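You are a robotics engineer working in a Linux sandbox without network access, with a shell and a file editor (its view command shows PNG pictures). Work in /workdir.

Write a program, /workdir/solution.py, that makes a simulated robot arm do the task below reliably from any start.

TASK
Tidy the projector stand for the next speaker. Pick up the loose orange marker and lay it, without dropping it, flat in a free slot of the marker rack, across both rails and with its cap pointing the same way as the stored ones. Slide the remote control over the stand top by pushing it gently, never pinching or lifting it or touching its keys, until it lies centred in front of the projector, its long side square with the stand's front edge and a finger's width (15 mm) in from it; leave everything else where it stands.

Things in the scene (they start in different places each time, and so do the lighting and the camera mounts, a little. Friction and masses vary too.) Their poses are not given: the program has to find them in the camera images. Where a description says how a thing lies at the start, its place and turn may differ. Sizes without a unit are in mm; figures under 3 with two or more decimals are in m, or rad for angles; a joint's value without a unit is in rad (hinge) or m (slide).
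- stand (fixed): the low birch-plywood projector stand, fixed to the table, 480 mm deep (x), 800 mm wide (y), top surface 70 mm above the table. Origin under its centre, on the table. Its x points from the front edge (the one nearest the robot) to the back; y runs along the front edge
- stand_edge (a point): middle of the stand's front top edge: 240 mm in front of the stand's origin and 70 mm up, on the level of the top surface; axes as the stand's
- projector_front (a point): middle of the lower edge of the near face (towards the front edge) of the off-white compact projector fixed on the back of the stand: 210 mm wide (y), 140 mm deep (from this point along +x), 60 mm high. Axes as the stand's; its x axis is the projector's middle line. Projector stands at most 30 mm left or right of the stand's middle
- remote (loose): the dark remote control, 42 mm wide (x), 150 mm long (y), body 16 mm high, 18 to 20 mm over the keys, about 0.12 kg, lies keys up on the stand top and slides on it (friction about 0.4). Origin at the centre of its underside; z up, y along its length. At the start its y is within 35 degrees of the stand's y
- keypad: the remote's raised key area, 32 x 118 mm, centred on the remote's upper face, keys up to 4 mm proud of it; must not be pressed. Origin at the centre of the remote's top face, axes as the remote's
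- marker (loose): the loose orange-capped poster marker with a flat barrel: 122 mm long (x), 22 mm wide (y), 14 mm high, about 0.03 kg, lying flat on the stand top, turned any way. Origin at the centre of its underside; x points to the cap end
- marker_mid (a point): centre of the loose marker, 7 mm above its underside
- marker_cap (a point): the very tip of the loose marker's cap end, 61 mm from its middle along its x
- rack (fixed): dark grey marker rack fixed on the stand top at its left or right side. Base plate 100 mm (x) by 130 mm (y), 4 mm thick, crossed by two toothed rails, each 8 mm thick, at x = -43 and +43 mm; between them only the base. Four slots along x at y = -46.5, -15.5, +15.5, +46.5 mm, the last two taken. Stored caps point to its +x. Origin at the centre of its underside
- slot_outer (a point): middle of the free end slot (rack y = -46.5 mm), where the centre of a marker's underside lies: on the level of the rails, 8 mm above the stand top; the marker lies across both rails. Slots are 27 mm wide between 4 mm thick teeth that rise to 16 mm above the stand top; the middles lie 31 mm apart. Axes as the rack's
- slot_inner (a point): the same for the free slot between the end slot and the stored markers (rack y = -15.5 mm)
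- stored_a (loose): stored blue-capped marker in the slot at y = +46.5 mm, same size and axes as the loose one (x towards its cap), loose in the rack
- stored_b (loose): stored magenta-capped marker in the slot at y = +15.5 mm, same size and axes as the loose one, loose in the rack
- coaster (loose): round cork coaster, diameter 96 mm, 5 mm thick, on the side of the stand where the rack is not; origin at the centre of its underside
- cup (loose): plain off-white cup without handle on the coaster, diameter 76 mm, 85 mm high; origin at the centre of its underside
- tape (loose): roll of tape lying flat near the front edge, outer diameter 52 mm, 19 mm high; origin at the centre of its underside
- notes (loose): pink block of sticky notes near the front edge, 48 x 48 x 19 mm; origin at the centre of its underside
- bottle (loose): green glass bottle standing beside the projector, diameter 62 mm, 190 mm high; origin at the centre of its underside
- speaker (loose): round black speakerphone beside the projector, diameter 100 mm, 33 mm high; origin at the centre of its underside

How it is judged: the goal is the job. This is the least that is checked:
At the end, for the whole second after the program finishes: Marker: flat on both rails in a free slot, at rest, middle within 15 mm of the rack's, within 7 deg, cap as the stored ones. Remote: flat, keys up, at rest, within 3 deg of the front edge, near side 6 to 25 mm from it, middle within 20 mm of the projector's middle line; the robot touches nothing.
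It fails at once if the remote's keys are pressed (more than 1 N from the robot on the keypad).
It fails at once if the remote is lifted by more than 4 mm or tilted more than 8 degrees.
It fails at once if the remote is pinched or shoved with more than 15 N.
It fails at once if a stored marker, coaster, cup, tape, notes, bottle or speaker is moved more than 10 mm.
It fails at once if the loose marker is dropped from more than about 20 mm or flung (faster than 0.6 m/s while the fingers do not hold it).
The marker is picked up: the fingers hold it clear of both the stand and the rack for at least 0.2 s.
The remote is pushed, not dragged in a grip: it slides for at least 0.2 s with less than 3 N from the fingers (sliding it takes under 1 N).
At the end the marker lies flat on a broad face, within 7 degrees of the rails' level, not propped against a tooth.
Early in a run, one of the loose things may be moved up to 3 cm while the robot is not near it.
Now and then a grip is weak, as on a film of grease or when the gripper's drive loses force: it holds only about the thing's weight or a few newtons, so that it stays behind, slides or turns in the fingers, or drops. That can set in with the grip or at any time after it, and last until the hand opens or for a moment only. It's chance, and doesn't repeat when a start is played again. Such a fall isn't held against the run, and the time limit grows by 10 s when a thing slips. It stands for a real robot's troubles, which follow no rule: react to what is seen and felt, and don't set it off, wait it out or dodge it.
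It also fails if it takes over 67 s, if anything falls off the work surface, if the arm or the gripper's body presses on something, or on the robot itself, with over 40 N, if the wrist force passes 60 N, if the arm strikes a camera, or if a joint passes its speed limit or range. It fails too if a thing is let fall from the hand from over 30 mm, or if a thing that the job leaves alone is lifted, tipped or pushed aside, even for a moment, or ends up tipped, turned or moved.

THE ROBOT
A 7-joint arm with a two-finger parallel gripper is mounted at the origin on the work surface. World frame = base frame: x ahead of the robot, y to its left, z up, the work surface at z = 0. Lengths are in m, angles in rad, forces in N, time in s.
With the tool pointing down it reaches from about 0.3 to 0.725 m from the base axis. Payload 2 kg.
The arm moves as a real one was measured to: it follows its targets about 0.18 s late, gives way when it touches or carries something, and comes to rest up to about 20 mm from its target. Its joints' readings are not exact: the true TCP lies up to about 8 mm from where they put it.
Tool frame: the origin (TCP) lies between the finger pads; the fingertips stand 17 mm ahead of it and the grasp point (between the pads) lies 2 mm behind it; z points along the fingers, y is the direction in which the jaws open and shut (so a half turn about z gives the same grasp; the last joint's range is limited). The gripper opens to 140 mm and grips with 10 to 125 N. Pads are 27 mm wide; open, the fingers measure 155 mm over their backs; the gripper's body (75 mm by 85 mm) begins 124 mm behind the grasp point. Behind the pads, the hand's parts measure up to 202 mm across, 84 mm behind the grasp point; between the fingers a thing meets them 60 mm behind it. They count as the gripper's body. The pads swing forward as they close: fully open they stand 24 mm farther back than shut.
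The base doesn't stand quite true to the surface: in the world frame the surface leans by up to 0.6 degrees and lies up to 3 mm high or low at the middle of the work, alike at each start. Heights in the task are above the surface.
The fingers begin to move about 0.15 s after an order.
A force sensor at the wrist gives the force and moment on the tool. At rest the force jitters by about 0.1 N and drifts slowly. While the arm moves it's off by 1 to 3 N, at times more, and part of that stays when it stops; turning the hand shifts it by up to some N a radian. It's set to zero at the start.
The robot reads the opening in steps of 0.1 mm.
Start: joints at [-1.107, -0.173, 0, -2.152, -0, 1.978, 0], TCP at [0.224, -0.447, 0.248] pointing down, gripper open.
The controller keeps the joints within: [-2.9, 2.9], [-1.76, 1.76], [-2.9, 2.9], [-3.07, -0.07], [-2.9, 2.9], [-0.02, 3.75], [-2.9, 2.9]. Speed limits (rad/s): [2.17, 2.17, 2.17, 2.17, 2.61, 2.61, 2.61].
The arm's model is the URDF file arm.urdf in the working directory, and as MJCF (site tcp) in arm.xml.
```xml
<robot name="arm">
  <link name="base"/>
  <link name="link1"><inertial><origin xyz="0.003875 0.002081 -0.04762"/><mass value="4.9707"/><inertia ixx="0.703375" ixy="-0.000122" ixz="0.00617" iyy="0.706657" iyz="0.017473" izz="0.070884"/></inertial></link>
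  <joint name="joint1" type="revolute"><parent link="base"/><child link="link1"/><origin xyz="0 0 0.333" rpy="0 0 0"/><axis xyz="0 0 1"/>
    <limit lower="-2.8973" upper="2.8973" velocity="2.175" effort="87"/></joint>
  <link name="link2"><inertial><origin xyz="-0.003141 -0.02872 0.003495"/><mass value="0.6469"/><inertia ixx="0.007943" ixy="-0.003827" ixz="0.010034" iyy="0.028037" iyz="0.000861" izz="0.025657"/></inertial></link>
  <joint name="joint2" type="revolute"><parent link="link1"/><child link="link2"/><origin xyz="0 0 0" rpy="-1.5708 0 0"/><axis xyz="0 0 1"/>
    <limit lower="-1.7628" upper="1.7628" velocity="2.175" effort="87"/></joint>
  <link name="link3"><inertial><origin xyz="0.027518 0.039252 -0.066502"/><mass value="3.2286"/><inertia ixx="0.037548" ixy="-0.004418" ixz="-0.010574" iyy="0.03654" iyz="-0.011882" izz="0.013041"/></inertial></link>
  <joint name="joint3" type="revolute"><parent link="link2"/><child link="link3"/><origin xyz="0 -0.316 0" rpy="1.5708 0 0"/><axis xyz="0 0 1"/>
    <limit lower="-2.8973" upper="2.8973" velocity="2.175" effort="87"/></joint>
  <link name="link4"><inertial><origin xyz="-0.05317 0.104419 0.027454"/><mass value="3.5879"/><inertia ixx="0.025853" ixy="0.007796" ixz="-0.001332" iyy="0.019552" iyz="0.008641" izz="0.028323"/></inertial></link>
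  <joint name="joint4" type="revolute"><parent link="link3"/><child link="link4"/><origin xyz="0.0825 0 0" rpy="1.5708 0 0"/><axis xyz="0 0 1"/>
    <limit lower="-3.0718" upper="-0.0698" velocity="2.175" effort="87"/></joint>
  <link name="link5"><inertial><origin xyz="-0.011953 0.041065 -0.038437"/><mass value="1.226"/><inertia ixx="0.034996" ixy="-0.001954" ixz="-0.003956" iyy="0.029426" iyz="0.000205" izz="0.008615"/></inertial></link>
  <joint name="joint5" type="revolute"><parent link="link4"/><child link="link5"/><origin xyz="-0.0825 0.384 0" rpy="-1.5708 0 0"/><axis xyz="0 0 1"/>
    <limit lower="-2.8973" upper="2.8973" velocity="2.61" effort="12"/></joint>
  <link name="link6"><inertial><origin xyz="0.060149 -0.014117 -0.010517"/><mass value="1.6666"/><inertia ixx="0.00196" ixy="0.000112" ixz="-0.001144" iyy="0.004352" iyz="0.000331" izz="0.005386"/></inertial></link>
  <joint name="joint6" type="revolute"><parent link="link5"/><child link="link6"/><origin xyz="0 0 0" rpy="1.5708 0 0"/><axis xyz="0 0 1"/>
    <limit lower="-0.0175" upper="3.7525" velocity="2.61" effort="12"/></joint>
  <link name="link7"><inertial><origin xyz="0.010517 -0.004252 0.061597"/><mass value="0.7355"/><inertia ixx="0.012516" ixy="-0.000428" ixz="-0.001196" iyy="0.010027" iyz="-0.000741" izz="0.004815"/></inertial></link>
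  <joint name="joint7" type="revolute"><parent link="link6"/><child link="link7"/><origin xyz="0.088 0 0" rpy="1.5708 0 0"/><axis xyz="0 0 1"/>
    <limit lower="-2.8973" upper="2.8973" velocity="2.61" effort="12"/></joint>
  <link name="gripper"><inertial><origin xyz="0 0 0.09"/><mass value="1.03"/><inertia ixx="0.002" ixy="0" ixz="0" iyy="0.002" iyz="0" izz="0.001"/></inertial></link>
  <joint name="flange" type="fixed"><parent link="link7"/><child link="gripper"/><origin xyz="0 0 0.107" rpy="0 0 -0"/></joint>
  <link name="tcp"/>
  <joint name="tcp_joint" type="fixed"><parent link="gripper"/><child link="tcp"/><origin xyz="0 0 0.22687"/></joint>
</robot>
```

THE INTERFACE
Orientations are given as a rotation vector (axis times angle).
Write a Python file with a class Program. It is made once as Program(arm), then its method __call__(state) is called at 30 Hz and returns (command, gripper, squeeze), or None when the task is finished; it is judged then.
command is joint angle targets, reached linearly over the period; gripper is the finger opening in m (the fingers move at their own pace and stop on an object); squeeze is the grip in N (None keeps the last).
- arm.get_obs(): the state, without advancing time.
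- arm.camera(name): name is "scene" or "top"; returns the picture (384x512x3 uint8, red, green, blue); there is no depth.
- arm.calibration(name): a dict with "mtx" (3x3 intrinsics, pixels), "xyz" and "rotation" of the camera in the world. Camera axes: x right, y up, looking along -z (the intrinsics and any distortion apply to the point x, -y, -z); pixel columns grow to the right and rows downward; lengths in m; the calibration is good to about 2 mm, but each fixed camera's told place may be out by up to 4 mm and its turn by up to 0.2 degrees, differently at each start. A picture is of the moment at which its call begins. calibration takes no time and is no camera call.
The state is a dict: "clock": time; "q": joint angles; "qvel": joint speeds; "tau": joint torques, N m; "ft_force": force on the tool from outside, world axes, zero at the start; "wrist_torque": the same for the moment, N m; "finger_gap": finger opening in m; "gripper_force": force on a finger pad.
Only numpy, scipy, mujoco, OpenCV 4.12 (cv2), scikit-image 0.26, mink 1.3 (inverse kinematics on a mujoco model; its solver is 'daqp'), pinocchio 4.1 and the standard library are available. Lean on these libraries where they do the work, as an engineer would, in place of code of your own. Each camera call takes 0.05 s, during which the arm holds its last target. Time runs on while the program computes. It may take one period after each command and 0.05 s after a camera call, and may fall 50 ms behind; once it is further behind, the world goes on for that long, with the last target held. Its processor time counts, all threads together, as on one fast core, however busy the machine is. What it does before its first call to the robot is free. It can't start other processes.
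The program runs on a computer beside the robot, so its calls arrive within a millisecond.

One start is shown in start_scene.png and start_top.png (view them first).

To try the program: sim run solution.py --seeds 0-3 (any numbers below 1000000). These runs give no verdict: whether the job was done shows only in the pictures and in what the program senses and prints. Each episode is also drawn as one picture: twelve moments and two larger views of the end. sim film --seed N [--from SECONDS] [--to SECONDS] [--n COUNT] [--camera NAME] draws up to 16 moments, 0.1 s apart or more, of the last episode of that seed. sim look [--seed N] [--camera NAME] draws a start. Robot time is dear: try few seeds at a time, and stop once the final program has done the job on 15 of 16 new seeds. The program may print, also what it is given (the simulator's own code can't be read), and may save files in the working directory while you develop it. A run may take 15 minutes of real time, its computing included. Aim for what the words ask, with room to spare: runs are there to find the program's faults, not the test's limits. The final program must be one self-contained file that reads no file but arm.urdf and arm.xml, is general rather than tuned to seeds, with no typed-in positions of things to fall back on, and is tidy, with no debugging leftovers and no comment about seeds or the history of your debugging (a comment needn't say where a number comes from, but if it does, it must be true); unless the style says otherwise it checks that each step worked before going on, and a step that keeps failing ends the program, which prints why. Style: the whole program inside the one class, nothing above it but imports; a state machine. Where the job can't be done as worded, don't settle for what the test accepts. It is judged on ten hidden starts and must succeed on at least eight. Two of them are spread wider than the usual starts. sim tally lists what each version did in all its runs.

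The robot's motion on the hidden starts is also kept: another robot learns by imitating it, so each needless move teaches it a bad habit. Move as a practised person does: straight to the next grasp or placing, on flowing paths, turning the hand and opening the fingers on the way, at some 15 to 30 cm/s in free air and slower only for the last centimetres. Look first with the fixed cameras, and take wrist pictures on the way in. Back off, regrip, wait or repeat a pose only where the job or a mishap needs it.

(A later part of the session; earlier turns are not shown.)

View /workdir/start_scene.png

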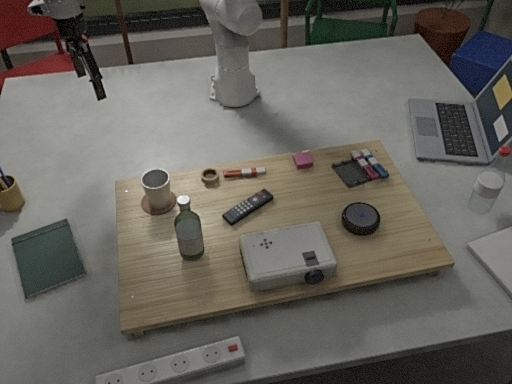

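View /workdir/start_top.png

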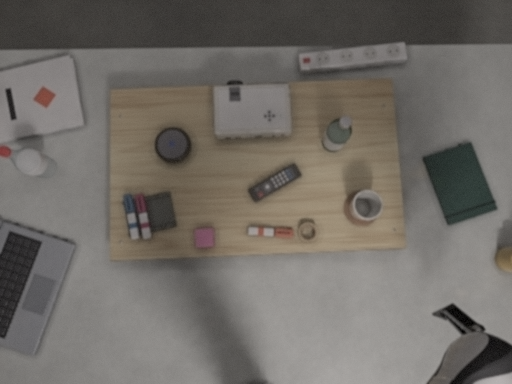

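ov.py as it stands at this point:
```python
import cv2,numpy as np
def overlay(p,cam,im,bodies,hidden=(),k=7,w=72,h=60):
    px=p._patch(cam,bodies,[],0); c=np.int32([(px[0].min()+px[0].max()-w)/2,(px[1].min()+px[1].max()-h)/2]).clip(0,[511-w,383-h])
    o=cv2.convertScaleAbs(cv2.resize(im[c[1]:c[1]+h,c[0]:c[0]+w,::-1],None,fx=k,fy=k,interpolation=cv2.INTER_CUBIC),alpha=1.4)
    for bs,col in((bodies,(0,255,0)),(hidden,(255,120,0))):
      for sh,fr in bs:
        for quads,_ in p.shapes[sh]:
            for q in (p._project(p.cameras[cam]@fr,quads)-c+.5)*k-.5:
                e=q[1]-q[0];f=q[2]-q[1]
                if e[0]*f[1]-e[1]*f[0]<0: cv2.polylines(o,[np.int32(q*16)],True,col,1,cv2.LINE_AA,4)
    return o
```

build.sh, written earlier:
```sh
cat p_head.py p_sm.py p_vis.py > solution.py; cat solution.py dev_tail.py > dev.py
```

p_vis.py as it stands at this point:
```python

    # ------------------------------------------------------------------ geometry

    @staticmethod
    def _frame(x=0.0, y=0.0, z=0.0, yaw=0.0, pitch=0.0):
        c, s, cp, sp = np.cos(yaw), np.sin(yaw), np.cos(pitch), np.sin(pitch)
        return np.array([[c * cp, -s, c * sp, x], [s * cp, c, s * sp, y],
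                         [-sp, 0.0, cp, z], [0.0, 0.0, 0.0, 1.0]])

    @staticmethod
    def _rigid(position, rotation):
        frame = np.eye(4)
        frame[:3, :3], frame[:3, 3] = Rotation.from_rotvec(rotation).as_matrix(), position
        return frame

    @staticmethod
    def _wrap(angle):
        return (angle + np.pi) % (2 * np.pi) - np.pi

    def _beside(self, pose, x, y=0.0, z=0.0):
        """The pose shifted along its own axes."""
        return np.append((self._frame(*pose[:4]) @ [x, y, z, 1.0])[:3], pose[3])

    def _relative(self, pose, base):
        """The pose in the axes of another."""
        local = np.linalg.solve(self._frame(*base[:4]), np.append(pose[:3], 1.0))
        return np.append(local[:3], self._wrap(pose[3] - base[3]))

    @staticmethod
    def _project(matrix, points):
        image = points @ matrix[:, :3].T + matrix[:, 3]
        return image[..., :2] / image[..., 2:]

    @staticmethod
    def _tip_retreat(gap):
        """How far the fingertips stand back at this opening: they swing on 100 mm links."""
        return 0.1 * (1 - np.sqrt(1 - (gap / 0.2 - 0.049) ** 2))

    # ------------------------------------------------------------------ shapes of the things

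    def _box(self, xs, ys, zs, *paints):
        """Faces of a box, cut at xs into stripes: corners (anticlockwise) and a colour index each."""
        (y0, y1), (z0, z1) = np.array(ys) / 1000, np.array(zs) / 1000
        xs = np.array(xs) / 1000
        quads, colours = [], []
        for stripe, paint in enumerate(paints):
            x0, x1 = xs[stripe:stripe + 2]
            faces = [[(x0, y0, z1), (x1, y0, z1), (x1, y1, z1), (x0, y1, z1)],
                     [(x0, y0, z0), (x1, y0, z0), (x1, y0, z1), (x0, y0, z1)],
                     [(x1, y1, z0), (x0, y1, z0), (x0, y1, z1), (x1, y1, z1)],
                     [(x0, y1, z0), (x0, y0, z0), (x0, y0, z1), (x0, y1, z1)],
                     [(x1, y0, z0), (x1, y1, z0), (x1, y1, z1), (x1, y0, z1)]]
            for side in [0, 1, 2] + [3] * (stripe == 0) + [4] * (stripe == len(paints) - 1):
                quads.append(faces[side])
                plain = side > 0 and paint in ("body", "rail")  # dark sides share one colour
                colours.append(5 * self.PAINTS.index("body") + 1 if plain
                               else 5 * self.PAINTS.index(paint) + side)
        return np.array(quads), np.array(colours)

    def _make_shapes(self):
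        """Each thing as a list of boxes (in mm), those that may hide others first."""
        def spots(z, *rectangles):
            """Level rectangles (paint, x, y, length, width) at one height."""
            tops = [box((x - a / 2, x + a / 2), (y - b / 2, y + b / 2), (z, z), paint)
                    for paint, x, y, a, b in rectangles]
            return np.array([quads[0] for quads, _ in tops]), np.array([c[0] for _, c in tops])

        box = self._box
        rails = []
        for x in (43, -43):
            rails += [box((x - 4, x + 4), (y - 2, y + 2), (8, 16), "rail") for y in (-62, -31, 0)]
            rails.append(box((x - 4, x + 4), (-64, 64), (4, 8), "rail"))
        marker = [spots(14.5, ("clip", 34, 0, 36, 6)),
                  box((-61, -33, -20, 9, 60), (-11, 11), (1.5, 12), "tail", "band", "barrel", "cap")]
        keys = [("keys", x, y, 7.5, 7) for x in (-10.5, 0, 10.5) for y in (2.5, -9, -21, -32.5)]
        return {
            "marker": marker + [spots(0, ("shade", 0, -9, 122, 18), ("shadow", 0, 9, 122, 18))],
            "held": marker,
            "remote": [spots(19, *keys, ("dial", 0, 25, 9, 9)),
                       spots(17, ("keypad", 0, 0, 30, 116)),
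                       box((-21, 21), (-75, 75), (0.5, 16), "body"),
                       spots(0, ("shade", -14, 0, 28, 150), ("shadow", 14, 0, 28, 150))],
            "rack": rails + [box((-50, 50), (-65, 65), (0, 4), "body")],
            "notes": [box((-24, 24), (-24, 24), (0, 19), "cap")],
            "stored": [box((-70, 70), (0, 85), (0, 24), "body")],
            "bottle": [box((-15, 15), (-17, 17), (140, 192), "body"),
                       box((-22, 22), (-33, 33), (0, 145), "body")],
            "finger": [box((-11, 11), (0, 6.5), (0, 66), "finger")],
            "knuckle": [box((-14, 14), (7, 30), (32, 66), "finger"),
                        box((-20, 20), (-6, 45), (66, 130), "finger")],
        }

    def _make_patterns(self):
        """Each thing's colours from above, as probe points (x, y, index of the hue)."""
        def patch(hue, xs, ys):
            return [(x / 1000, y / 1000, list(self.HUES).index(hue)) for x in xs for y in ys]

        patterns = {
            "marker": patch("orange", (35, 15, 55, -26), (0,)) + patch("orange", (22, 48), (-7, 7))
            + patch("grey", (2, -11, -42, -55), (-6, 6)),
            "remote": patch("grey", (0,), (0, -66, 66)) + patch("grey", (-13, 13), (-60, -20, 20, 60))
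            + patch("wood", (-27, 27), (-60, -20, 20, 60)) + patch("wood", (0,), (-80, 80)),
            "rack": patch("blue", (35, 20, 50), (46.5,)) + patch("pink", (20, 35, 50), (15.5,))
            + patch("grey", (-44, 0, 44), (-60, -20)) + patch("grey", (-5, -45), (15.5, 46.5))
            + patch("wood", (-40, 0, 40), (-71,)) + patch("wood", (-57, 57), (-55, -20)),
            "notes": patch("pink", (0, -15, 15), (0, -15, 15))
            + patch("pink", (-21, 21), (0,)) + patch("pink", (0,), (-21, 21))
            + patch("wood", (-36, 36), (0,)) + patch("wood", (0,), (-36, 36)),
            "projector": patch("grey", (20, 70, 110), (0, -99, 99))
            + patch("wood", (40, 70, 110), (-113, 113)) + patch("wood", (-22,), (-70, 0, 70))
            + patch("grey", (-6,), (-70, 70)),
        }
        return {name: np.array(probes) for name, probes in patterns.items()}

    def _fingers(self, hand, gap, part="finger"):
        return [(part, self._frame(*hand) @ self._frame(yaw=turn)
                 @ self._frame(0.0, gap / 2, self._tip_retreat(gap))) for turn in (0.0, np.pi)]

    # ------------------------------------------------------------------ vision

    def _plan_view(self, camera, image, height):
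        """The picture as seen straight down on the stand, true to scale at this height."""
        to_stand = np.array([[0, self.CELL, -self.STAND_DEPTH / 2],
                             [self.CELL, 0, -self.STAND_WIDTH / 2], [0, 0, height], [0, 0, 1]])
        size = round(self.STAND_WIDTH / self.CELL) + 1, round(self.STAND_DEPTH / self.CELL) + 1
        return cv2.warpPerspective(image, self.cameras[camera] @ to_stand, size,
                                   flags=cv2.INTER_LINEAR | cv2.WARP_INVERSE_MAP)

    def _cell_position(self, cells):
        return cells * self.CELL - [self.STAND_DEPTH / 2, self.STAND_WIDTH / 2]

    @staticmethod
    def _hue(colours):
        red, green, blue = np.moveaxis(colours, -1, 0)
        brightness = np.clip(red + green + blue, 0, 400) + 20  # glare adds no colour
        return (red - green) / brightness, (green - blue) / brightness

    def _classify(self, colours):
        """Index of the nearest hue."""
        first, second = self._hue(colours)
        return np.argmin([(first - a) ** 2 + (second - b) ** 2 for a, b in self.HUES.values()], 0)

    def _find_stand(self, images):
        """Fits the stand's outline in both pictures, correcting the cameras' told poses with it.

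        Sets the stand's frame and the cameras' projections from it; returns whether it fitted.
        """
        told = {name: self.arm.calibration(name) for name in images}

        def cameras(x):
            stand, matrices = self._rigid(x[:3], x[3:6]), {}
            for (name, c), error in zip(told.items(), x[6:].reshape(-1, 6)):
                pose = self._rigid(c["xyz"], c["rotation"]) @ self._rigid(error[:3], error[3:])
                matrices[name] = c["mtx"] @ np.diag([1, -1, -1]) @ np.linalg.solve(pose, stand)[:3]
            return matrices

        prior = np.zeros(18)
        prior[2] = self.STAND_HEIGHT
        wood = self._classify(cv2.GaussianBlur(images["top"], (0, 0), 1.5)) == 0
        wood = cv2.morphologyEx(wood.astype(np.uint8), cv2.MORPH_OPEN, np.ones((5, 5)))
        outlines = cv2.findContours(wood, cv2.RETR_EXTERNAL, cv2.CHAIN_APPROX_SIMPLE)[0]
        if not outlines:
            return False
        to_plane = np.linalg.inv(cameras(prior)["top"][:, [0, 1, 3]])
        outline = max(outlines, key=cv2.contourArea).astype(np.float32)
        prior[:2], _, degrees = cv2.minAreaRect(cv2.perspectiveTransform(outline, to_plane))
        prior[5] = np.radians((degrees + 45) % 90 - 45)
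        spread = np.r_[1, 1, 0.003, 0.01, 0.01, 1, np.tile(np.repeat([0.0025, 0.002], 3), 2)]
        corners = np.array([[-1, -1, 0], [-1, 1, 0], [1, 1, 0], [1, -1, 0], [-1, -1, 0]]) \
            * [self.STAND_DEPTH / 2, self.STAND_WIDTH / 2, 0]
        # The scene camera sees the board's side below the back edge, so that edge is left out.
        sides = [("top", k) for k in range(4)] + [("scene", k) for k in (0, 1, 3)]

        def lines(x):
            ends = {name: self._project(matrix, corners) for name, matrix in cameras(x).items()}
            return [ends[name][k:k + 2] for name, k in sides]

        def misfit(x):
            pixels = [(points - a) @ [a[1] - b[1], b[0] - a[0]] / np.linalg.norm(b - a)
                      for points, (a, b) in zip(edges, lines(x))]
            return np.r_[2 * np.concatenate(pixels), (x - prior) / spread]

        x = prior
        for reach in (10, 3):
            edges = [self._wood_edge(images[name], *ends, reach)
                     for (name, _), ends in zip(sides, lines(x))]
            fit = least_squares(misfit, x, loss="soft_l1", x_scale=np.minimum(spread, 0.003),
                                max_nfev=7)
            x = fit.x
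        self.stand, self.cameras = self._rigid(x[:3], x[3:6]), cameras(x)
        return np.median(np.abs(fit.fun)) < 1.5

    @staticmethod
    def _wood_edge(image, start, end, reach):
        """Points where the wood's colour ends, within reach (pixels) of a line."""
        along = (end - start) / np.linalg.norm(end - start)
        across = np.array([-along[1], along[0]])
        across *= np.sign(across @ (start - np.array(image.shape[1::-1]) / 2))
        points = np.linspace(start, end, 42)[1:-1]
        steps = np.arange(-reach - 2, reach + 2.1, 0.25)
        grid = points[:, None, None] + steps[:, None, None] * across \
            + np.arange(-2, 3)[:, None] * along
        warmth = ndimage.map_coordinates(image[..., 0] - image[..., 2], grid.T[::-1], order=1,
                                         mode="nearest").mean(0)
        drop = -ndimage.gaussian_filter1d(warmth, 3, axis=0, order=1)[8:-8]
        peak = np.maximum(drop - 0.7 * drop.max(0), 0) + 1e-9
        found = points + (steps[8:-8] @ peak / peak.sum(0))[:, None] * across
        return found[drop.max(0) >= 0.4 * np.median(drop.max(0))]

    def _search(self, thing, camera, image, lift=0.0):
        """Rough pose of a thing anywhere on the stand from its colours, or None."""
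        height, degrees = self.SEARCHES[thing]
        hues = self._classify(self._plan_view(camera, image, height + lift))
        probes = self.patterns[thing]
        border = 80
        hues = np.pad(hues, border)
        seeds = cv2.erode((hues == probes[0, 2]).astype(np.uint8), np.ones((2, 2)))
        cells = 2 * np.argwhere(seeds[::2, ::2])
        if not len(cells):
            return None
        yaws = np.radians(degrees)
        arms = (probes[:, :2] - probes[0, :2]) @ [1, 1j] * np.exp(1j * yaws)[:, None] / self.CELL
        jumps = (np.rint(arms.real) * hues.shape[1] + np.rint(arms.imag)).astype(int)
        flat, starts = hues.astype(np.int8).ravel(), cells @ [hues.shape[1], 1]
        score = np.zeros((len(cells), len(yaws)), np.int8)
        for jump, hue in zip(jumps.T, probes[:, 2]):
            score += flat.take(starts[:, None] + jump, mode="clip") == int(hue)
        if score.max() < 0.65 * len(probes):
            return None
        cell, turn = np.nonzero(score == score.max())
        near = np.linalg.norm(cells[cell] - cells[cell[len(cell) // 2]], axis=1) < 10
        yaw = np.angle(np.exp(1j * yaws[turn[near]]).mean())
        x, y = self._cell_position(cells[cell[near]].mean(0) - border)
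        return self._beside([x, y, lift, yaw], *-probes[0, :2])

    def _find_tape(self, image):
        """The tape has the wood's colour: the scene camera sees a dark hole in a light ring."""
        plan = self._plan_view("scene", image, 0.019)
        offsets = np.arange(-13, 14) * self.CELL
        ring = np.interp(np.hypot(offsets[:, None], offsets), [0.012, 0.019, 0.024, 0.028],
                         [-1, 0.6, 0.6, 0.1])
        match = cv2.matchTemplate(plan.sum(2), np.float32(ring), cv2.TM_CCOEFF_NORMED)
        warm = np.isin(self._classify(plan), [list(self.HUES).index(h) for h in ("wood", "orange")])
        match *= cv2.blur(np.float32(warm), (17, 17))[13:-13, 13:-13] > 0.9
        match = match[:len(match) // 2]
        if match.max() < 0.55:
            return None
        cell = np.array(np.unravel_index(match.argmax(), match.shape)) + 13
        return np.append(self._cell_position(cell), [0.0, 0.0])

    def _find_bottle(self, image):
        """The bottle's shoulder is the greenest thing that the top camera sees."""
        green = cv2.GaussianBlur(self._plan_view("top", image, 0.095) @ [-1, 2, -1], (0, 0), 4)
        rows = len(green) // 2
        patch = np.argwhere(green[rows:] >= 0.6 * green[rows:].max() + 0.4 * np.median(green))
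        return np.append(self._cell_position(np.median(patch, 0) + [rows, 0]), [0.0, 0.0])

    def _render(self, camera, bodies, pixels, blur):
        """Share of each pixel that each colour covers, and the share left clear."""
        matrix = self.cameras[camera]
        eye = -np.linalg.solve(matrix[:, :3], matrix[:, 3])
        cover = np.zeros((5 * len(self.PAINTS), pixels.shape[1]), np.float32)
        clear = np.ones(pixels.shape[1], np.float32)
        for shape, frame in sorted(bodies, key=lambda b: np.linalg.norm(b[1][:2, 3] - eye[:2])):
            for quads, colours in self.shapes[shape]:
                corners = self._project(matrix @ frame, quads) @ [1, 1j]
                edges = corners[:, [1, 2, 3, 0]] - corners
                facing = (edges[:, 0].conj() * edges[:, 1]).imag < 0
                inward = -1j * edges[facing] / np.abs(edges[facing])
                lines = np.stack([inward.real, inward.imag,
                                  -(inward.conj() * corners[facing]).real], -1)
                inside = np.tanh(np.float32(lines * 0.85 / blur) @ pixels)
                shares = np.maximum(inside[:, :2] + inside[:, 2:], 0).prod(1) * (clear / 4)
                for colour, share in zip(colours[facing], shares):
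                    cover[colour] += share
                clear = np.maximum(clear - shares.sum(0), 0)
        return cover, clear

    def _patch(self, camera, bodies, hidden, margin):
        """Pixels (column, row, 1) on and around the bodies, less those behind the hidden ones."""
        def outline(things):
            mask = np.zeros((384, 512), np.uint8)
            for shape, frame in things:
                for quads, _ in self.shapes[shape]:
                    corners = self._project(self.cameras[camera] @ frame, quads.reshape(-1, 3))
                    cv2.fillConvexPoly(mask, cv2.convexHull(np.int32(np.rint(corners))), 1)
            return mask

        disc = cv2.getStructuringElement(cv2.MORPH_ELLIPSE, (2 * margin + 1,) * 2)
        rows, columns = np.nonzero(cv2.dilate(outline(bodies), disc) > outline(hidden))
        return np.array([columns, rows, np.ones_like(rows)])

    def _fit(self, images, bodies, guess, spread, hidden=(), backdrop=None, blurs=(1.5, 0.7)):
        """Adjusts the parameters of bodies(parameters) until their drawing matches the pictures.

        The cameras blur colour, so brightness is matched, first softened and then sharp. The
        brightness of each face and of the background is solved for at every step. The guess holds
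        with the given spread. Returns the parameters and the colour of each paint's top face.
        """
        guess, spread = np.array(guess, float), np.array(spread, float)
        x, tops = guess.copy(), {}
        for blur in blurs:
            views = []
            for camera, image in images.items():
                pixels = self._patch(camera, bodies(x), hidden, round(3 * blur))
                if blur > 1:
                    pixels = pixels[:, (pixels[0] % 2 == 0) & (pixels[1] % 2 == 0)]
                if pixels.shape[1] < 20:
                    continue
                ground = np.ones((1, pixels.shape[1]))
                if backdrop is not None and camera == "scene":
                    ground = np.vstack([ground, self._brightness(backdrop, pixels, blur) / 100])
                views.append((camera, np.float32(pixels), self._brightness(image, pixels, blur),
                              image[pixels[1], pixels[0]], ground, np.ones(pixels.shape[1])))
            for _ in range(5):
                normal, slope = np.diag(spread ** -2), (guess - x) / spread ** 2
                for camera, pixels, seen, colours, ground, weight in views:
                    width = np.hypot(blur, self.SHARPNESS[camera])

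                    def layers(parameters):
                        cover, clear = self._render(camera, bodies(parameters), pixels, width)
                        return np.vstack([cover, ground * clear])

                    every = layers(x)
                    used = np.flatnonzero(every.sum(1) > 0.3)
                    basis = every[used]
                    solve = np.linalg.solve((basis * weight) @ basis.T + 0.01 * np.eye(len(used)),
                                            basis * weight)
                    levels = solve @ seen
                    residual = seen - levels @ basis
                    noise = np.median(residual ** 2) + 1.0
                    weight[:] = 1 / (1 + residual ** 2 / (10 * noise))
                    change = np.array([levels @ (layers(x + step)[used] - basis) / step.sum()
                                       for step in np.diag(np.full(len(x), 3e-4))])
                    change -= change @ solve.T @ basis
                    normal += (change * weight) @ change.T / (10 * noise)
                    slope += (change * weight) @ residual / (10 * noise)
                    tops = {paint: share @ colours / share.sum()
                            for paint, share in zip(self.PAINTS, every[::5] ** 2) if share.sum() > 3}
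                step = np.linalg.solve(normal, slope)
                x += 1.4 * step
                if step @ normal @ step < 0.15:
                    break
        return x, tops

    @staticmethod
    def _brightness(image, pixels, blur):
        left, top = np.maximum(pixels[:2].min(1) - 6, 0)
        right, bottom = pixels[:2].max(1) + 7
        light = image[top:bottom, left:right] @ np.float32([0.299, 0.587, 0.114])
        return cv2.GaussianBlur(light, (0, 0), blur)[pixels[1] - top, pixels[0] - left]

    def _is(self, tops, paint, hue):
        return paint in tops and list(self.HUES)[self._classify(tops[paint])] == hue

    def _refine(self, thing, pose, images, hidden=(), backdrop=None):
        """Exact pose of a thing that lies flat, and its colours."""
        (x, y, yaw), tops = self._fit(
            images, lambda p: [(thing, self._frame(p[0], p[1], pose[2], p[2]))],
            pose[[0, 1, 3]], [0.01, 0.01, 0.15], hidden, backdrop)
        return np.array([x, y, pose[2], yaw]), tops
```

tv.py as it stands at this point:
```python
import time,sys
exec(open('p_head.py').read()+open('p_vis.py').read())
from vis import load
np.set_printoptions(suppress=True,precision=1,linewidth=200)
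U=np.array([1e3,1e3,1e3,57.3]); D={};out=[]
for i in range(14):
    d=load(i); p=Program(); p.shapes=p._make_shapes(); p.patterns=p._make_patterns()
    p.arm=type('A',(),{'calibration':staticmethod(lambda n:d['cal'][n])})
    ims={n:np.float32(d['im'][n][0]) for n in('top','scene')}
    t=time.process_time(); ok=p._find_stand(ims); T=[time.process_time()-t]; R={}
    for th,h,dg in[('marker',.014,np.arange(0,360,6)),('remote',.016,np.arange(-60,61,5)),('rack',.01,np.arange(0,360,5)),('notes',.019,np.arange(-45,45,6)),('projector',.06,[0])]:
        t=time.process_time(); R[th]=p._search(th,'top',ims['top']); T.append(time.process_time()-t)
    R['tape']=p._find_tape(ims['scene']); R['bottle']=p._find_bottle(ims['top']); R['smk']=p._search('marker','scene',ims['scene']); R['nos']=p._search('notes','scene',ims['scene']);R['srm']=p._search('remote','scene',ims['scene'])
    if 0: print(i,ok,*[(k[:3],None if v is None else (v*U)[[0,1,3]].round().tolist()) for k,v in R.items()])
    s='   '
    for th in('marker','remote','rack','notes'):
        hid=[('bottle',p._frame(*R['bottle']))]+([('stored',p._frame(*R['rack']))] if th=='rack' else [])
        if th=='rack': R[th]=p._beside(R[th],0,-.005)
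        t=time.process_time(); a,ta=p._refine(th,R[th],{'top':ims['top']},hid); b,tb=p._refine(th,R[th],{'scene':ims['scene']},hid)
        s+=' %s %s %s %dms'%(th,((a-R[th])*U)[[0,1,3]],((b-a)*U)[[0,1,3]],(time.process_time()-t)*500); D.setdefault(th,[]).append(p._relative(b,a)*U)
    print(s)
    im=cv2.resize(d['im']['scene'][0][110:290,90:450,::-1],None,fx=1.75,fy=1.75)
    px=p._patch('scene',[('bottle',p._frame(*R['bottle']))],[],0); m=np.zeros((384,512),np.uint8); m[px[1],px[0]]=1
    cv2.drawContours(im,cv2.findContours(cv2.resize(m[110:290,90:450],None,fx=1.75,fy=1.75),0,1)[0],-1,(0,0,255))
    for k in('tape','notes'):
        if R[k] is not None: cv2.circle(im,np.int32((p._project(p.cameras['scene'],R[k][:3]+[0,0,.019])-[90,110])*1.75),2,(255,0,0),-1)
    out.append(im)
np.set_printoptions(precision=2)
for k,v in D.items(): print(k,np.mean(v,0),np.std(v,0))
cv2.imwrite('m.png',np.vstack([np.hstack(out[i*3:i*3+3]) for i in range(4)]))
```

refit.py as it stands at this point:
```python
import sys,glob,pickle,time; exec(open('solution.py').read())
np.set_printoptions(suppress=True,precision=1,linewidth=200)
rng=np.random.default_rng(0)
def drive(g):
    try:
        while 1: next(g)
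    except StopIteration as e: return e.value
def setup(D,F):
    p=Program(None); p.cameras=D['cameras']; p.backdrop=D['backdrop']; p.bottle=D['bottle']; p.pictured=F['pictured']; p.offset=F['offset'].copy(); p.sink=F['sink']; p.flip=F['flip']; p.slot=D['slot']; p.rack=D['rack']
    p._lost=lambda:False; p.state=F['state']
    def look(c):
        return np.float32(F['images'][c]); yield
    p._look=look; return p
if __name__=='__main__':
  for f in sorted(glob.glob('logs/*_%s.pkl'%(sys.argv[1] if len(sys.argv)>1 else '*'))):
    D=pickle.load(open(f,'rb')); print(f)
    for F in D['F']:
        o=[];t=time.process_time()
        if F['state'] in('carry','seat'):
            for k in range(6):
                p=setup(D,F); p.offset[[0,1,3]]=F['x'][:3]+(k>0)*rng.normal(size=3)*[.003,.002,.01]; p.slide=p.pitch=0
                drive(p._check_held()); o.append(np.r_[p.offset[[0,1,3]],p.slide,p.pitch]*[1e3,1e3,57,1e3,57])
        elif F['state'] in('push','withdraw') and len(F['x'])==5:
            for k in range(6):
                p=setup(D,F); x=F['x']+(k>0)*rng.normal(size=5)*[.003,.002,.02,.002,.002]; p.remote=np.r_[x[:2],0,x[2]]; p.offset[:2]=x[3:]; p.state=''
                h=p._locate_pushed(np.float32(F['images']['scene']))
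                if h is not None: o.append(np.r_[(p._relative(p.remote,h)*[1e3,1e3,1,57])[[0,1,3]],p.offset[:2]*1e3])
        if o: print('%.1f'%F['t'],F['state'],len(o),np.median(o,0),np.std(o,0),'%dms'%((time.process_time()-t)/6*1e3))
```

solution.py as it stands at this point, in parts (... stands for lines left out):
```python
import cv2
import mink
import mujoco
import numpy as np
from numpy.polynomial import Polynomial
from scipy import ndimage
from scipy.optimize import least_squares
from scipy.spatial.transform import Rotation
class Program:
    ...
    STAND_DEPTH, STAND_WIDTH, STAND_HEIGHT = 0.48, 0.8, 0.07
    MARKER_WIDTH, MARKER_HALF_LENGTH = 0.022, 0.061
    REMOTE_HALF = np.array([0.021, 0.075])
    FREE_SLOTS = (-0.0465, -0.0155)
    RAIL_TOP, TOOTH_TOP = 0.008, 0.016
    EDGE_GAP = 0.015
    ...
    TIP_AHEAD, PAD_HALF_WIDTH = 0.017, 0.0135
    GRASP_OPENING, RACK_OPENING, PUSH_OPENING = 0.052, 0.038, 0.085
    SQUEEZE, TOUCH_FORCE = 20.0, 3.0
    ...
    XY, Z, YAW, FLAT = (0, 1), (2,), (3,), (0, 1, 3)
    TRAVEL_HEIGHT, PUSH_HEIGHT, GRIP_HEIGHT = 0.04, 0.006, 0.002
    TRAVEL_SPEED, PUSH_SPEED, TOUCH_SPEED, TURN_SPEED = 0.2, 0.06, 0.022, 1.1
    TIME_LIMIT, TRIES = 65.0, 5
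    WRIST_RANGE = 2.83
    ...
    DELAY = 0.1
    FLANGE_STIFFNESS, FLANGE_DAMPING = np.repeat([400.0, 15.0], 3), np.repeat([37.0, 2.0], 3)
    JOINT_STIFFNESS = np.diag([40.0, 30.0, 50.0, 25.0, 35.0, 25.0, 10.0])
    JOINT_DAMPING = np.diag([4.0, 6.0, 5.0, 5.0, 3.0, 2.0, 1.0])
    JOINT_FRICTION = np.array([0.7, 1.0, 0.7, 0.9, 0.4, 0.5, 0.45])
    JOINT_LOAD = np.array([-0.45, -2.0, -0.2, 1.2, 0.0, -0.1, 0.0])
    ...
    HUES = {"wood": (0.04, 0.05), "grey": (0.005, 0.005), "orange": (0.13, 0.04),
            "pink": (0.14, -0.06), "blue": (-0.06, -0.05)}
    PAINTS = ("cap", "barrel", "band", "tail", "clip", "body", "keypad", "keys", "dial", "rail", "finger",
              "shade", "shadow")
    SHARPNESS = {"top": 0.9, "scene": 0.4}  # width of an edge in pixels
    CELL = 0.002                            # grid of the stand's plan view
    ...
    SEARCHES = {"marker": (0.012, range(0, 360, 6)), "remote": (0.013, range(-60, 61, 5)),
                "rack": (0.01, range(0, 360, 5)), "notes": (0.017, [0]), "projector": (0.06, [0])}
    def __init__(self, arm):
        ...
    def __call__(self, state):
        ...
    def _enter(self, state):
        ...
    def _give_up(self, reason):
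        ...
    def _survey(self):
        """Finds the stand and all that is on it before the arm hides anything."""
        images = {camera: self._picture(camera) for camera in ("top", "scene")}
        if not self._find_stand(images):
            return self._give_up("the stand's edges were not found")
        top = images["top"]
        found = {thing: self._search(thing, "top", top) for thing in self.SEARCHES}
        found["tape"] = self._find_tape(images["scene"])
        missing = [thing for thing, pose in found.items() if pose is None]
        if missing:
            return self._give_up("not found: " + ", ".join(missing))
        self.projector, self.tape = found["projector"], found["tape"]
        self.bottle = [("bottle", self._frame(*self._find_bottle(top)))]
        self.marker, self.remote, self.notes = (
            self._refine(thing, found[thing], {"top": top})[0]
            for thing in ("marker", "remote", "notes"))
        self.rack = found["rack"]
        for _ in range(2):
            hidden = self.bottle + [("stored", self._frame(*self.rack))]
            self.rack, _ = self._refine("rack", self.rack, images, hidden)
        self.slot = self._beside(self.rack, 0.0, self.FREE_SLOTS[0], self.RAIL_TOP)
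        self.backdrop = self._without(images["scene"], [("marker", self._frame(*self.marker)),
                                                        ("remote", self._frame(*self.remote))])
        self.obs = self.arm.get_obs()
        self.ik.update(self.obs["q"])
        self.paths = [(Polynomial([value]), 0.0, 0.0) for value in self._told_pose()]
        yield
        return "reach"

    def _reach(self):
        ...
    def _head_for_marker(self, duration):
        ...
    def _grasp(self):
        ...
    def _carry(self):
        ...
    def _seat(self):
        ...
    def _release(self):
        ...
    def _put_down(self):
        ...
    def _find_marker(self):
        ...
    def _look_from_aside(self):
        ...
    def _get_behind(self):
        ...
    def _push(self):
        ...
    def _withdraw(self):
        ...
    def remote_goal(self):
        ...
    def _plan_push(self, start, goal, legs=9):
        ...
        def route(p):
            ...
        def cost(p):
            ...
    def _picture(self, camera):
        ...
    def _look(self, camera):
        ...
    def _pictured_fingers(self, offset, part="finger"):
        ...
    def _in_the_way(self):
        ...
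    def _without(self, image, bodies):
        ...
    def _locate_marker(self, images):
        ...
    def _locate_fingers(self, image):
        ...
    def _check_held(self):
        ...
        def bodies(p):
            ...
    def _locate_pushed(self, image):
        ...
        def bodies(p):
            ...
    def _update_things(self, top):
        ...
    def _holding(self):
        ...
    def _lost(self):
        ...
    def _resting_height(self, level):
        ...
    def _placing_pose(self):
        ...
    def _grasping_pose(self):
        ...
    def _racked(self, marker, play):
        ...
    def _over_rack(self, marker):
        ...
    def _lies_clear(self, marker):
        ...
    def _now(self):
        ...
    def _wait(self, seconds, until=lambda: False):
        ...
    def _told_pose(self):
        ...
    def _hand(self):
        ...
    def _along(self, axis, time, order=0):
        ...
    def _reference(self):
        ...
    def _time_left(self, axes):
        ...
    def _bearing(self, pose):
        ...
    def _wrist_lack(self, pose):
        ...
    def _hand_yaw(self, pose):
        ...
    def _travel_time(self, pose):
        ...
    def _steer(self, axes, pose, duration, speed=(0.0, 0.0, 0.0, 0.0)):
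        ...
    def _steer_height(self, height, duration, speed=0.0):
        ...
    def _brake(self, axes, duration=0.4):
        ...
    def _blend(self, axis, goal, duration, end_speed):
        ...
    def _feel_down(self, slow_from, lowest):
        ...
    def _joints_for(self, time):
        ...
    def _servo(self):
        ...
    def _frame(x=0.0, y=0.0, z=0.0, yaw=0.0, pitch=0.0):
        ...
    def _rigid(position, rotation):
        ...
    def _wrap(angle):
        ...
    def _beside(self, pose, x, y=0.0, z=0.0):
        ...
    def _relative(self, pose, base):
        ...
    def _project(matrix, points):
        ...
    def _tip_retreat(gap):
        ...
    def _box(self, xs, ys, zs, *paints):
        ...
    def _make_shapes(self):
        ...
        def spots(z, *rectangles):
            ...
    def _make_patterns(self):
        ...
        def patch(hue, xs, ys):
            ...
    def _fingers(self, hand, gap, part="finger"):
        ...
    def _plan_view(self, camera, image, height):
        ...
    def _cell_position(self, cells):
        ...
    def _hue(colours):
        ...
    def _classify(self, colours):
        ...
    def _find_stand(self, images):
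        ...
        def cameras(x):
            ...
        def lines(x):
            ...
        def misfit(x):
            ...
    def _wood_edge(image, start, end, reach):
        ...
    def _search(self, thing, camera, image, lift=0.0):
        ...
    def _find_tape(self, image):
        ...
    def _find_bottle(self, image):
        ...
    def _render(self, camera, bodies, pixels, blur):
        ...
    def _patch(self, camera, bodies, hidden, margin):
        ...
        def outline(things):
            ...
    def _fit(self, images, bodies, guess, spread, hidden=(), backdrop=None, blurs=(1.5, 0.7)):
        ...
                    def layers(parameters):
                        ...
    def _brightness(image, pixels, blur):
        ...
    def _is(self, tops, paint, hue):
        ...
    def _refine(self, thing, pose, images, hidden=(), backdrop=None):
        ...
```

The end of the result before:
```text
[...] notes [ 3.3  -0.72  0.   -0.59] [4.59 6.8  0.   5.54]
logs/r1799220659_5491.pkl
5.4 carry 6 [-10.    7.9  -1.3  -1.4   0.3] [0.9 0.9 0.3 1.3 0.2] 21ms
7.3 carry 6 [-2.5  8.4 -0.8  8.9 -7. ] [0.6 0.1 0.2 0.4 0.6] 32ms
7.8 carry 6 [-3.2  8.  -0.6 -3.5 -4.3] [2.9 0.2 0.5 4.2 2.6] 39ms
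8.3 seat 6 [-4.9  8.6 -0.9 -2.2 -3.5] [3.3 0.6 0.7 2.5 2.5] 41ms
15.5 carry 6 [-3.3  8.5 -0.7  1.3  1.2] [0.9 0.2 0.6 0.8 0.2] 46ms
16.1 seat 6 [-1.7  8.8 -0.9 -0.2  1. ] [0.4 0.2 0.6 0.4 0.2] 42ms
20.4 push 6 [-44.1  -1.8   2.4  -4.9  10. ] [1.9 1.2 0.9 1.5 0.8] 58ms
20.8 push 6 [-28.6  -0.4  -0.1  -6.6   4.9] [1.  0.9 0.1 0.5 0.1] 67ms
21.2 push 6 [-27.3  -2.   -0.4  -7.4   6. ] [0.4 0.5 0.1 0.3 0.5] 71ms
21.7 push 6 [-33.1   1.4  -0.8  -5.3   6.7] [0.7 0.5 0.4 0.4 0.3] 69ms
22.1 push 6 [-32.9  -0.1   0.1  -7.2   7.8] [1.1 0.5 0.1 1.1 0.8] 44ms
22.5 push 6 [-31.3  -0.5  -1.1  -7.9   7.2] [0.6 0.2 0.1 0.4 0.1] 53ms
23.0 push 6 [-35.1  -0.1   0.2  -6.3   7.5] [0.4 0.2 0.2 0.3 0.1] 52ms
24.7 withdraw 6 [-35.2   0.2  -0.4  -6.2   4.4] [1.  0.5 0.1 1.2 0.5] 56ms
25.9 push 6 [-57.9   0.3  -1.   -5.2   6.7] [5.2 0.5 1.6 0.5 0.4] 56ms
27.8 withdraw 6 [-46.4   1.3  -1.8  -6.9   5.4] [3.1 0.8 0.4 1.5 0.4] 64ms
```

```bash
cd /workdir; python - <<'E'
s=open('p_vis.py').read()
def rep(a,b):
    global s
    assert s.count(a)==1,(s.count(a),a); s=s.replace(a,b)
a=s.index('    def _fit('); b=s.index('    def _is(')
s=s[:a]+'''    def _fit(self, images, bodies, guess, spread, hidden=(), backdrop=None):
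        """Adjusts the parameters of bodies(parameters) until their drawing matches the pictures.

        Brightness is matched, first softened and then sharp; for the marker also redness, which
        the cameras blur. The level of each face and of the background is solved for at every
        step. The guess holds with the given spread. Returns the parameters and the colour of each
        paint's top face.
        """
        guess, spread = np.array(guess, float), np.array(spread, float)
        x, tops = guess.copy(), {}
        red = any(shape in ("marker", "held") for shape, _ in bodies(x))
        for softness in (1.5, 0.7):
            channels = [(self.BRIGHTNESS, softness, softness)] + red * [(self.REDNESS, 0.3, 1.85)]
            views = [self._view(camera, image, bodies(x), hidden, backdrop, *channel)
                     for camera, image in images.items() for channel in channels]
            views = [view for view in views if view]
            for _ in range(4):
                normal, slope = np.diag(spread ** -2), (guess - x) / spread ** 2
                nudged = [bodies(x + step) for step in np.vstack([0 * x, 3e-4 * np.eye(len(x))])]
                for draw, seen, colours, weight in views:
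                    drawings = np.array([draw(things) for things in nudged])
                    used = drawings[0].sum(1) > 0.3
                    basis = drawings[0, used]
                    solve = np.linalg.solve((basis * weight) @ basis.T + 0.01 * np.eye(len(basis)),
                                            basis * weight)
                    levels = solve @ seen
                    residual = seen - levels @ basis
                    noise = 10 * (np.median(residual ** 2) + 1.0)
                    weight[:] = 1 / (1 + residual ** 2 / noise)
                    change = levels @ (drawings[1:, used] - basis) / 3e-4
                    change -= change @ solve.T @ basis
                    normal += (change * weight) @ change.T / noise
                    slope += (change * weight) @ residual / noise
                    tops = {paint: share @ colours / share.sum() for paint, share
                            in zip(self.PAINTS, drawings[0, ::5] ** 2) if share.sum() > 1}
                step = np.linalg.solve(normal, slope)
                x += 1.4 * step
                if step @ normal @ step < 0.3:
                    break
        return x, tops

    def _view(self, camera, image, bodies, hidden, backdrop, mix, smoothing, blur):
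        """One channel of a picture around the bodies, and a function that draws bodies to match."""
        pixels = self._patch(camera, bodies, hidden, round(3 * blur))
        if blur > 1:
            pixels = pixels[:, (pixels[0] % 2 == 0) & (pixels[1] % 2 == 0)]
        if pixels.shape[1] < 20:
            return None
        left, top = np.maximum(pixels[:2].min(1) - 6, 0)
        right, bottom = pixels[:2].max(1) + 7

        def sample(picture):
            channel = cv2.GaussianBlur(picture[top:bottom, left:right] @ mix, (0, 0), smoothing)
            return channel[pixels[1] - top, pixels[0] - left]

        ground = np.ones((1, pixels.shape[1]), np.float32)
        if backdrop is not None and camera == "scene":
            ground = np.vstack([ground, sample(backdrop) / 50])

        def draw(things):
            cover, clear = self._render(camera, things, np.float32(pixels),
                                        np.hypot(blur, self.SHARPNESS[camera]))
            return np.vstack([cover, ground * clear])

        return draw, sample(image), image[pixels[1], pixels[0]], np.ones(pixels.shape[1])

'''+s[b:]
rep('''            "notes": [box((-24, 24), (-24, 24), (0, 19), "cap")],
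''','')
rep('''    def _find_tape(''','''    def _find_notes(self, image):
        rough = self._search("notes", "top", image)
        if rough is None:
            return None
        hues = self._classify(self._plan_view("top", image, self.SEARCHES["notes"][0]))
        pink = self._cell_position(np.argwhere(hues == list(self.HUES).index("pink")))
        (x, y), _, degrees = cv2.minAreaRect(np.float32(pink[np.hypot(*(pink - rough[:2]).T) < 0.045]))
        return np.array([x, y, 0.0, np.radians((degrees + 45) % 90 - 45)])

    def _find_tape(''')
open('p_vis.py','w').write(s)
s=open('p_head.py').read()
s=s.replace('    CELL =','    BRIGHTNESS, REDNESS = np.float32([[0.299, 0.587, 0.114], [1, -1, 0]])\n    CELL =')
open('p_head.py','w').write(s)
s=open('p_sm.py').read()
rep('''for thing in self.SEARCHES}
        found["tape"] = self._find_tape(images["scene"])''','''
                 for thing in ("marker", "remote", "rack", "projector")}
        found.update(tape=self._find_tape(images["scene"]), notes=self._find_notes(top))''')
s=s.replace('top) \n','top)\n')
rep('self.projector, self.tape = found["projector"], found["tape"]','self.projector, self.tape, self.notes = found["projector"], found["tape"], found["notes"]')
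rep('''self.marker, self.remote, self.notes = (
            self._refine(thing, found[thing], {"top": top})[0]
            for thing in ("marker", "remote", "notes"))''','''self.marker, self.remote = (self._refine(thing, found[thing], {"top": top})[0]
                                    for thing in ("marker", "remote"))''')
open('p_sm.py','w').write(s)
s=open('tv.py').read()
s=s.replace(",'notes'):","):").replace("    s='   '","    s=str(p._find_notes(ims['top'])*U)")
open('tv.py','w').write(s)
s=open('refit.py').read()
s=s.replace("    p._look=look;","""    f=p._fit
    def fit(*a):
        x,t=f(*a); p.last=a[1](x); return x,t
    p._fit=fit
    p._look=look;""").replace("        if o: print","        if o: O.append(overlay(p,'scene',F['images']['scene'],p.last,[],k=6,w=76,h=60)); cv2.putText(O[-1],'%.1f'%F['t'],(3,15),0,.5,(0,0,255))\n        if o: print").replace("rng=np","from ov import overlay; O=[]\nrng=np")
s+="  O+=[O[0]*0]*(-len(O)%4); cv2.imwrite('m2.png',np.vstack([np.hstack(O[i:i+4]) for i in range(0,len(O),4)]))\n"
open('refit.py','w').write(s)
E
sh build.sh; export OMP_NUM_THREADS=1; python tv.py; python refit.py
```

View /workdir/m2.png

```text
[-178.  142.    0.    0.] marker [-0.7 -0.1 -0.5] [-0.9 -0.2  1.7] 28ms remote [ 0.6 -2.9 -0.8] [2.2 0.  0.7] 17ms rack [-0.2  2.4  1.6] [-0.9 -1.2  0.1] 25ms
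logs/r1799220659_5491.pkl
5.4 carry 6 [-10.    7.8  -1.5  -1.1   0.7] [0.9 1.  0.2 1.3 0.2] 63ms
7.3 carry 6 [-1.3  8.6 -0.6  6.9 -5.3] [0.5 0.1 0.2 0.5 0.3] 63ms
7.8 carry 6 [-1.7  8.8  0.1 -1.4  2. ] [1.9 0.3 0.3 1.7 3.7] 39ms
8.3 seat 6 [-3.1  9.3 -0.7 -0.2  2.7] [1.5 0.5 0.6 1.5 0.5] 40ms
15.5 carry 6 [-3.3  8.8 -0.4  2.4  3.1] [1.2 0.2 0.3 1.2 0.8] 45ms
16.1 seat 6 [-1.4  9.1 -0.7  0.4  2.2] [0.3 0.2 0.4 0.5 0.6] 44ms
20.4 push 6 [-42.9  -2.4   2.5  -5.2   9.9] [1.7 1.3 0.9 1.4 0.8] 37ms
20.8 push 6 [-28.3  -1.1   0.1  -6.6   5.1] [1.1 1.2 0.1 0.5 0.1] 32ms
21.2 push 6 [-27.4  -2.2  -0.3  -7.4   6.1] [0.4 0.5 0.1 0.4 0.5] 50ms
21.7 push 6 [-33.3   1.8  -0.6  -4.9   6.4] [0.6 0.5 0.4 0.5 0.7] 45ms
22.1 push 6 [-33.1  -0.3   0.1  -7.1   7.9] [1.2 0.5 0.1 1.1 0.9] 30ms
22.5 push 6 [-31.1  -0.5  -0.9  -8.    7.2] [0.4 0.2 0.1 0.4 0.1] 33ms
23.0 push 6 [-35.1  -0.1   0.2  -6.3   7.5] [0.6 0.2 0.2 0.3 0.2] 32ms
24.7 withdraw 6 [-34.9   0.2  -0.5  -6.    4.3] [1.1 0.5 0.1 1.1 0.5] 30ms
25.9 push 6 [-57.5   0.3  -1.3  -5.1   6.6] [5.  0.8 1.8 0.4 0.3] 30ms
27.8 withdraw 6 [-46.3   1.4  -1.8  -7.    5.3] [3.  0.8 0.4 1.4 0.4] 54ms
Traceback (most recent call last):
  File "/workdir/tv.py", line 26, in <module>
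    if R[k] is not None: cv2.circle(im,np.int32((p._project(p.cameras['scene'],R[k][:3]+[0,0,.019])-[90,110])*1.75),2,(255,0,0),-1)
       ~^^^
KeyError: 't'
```

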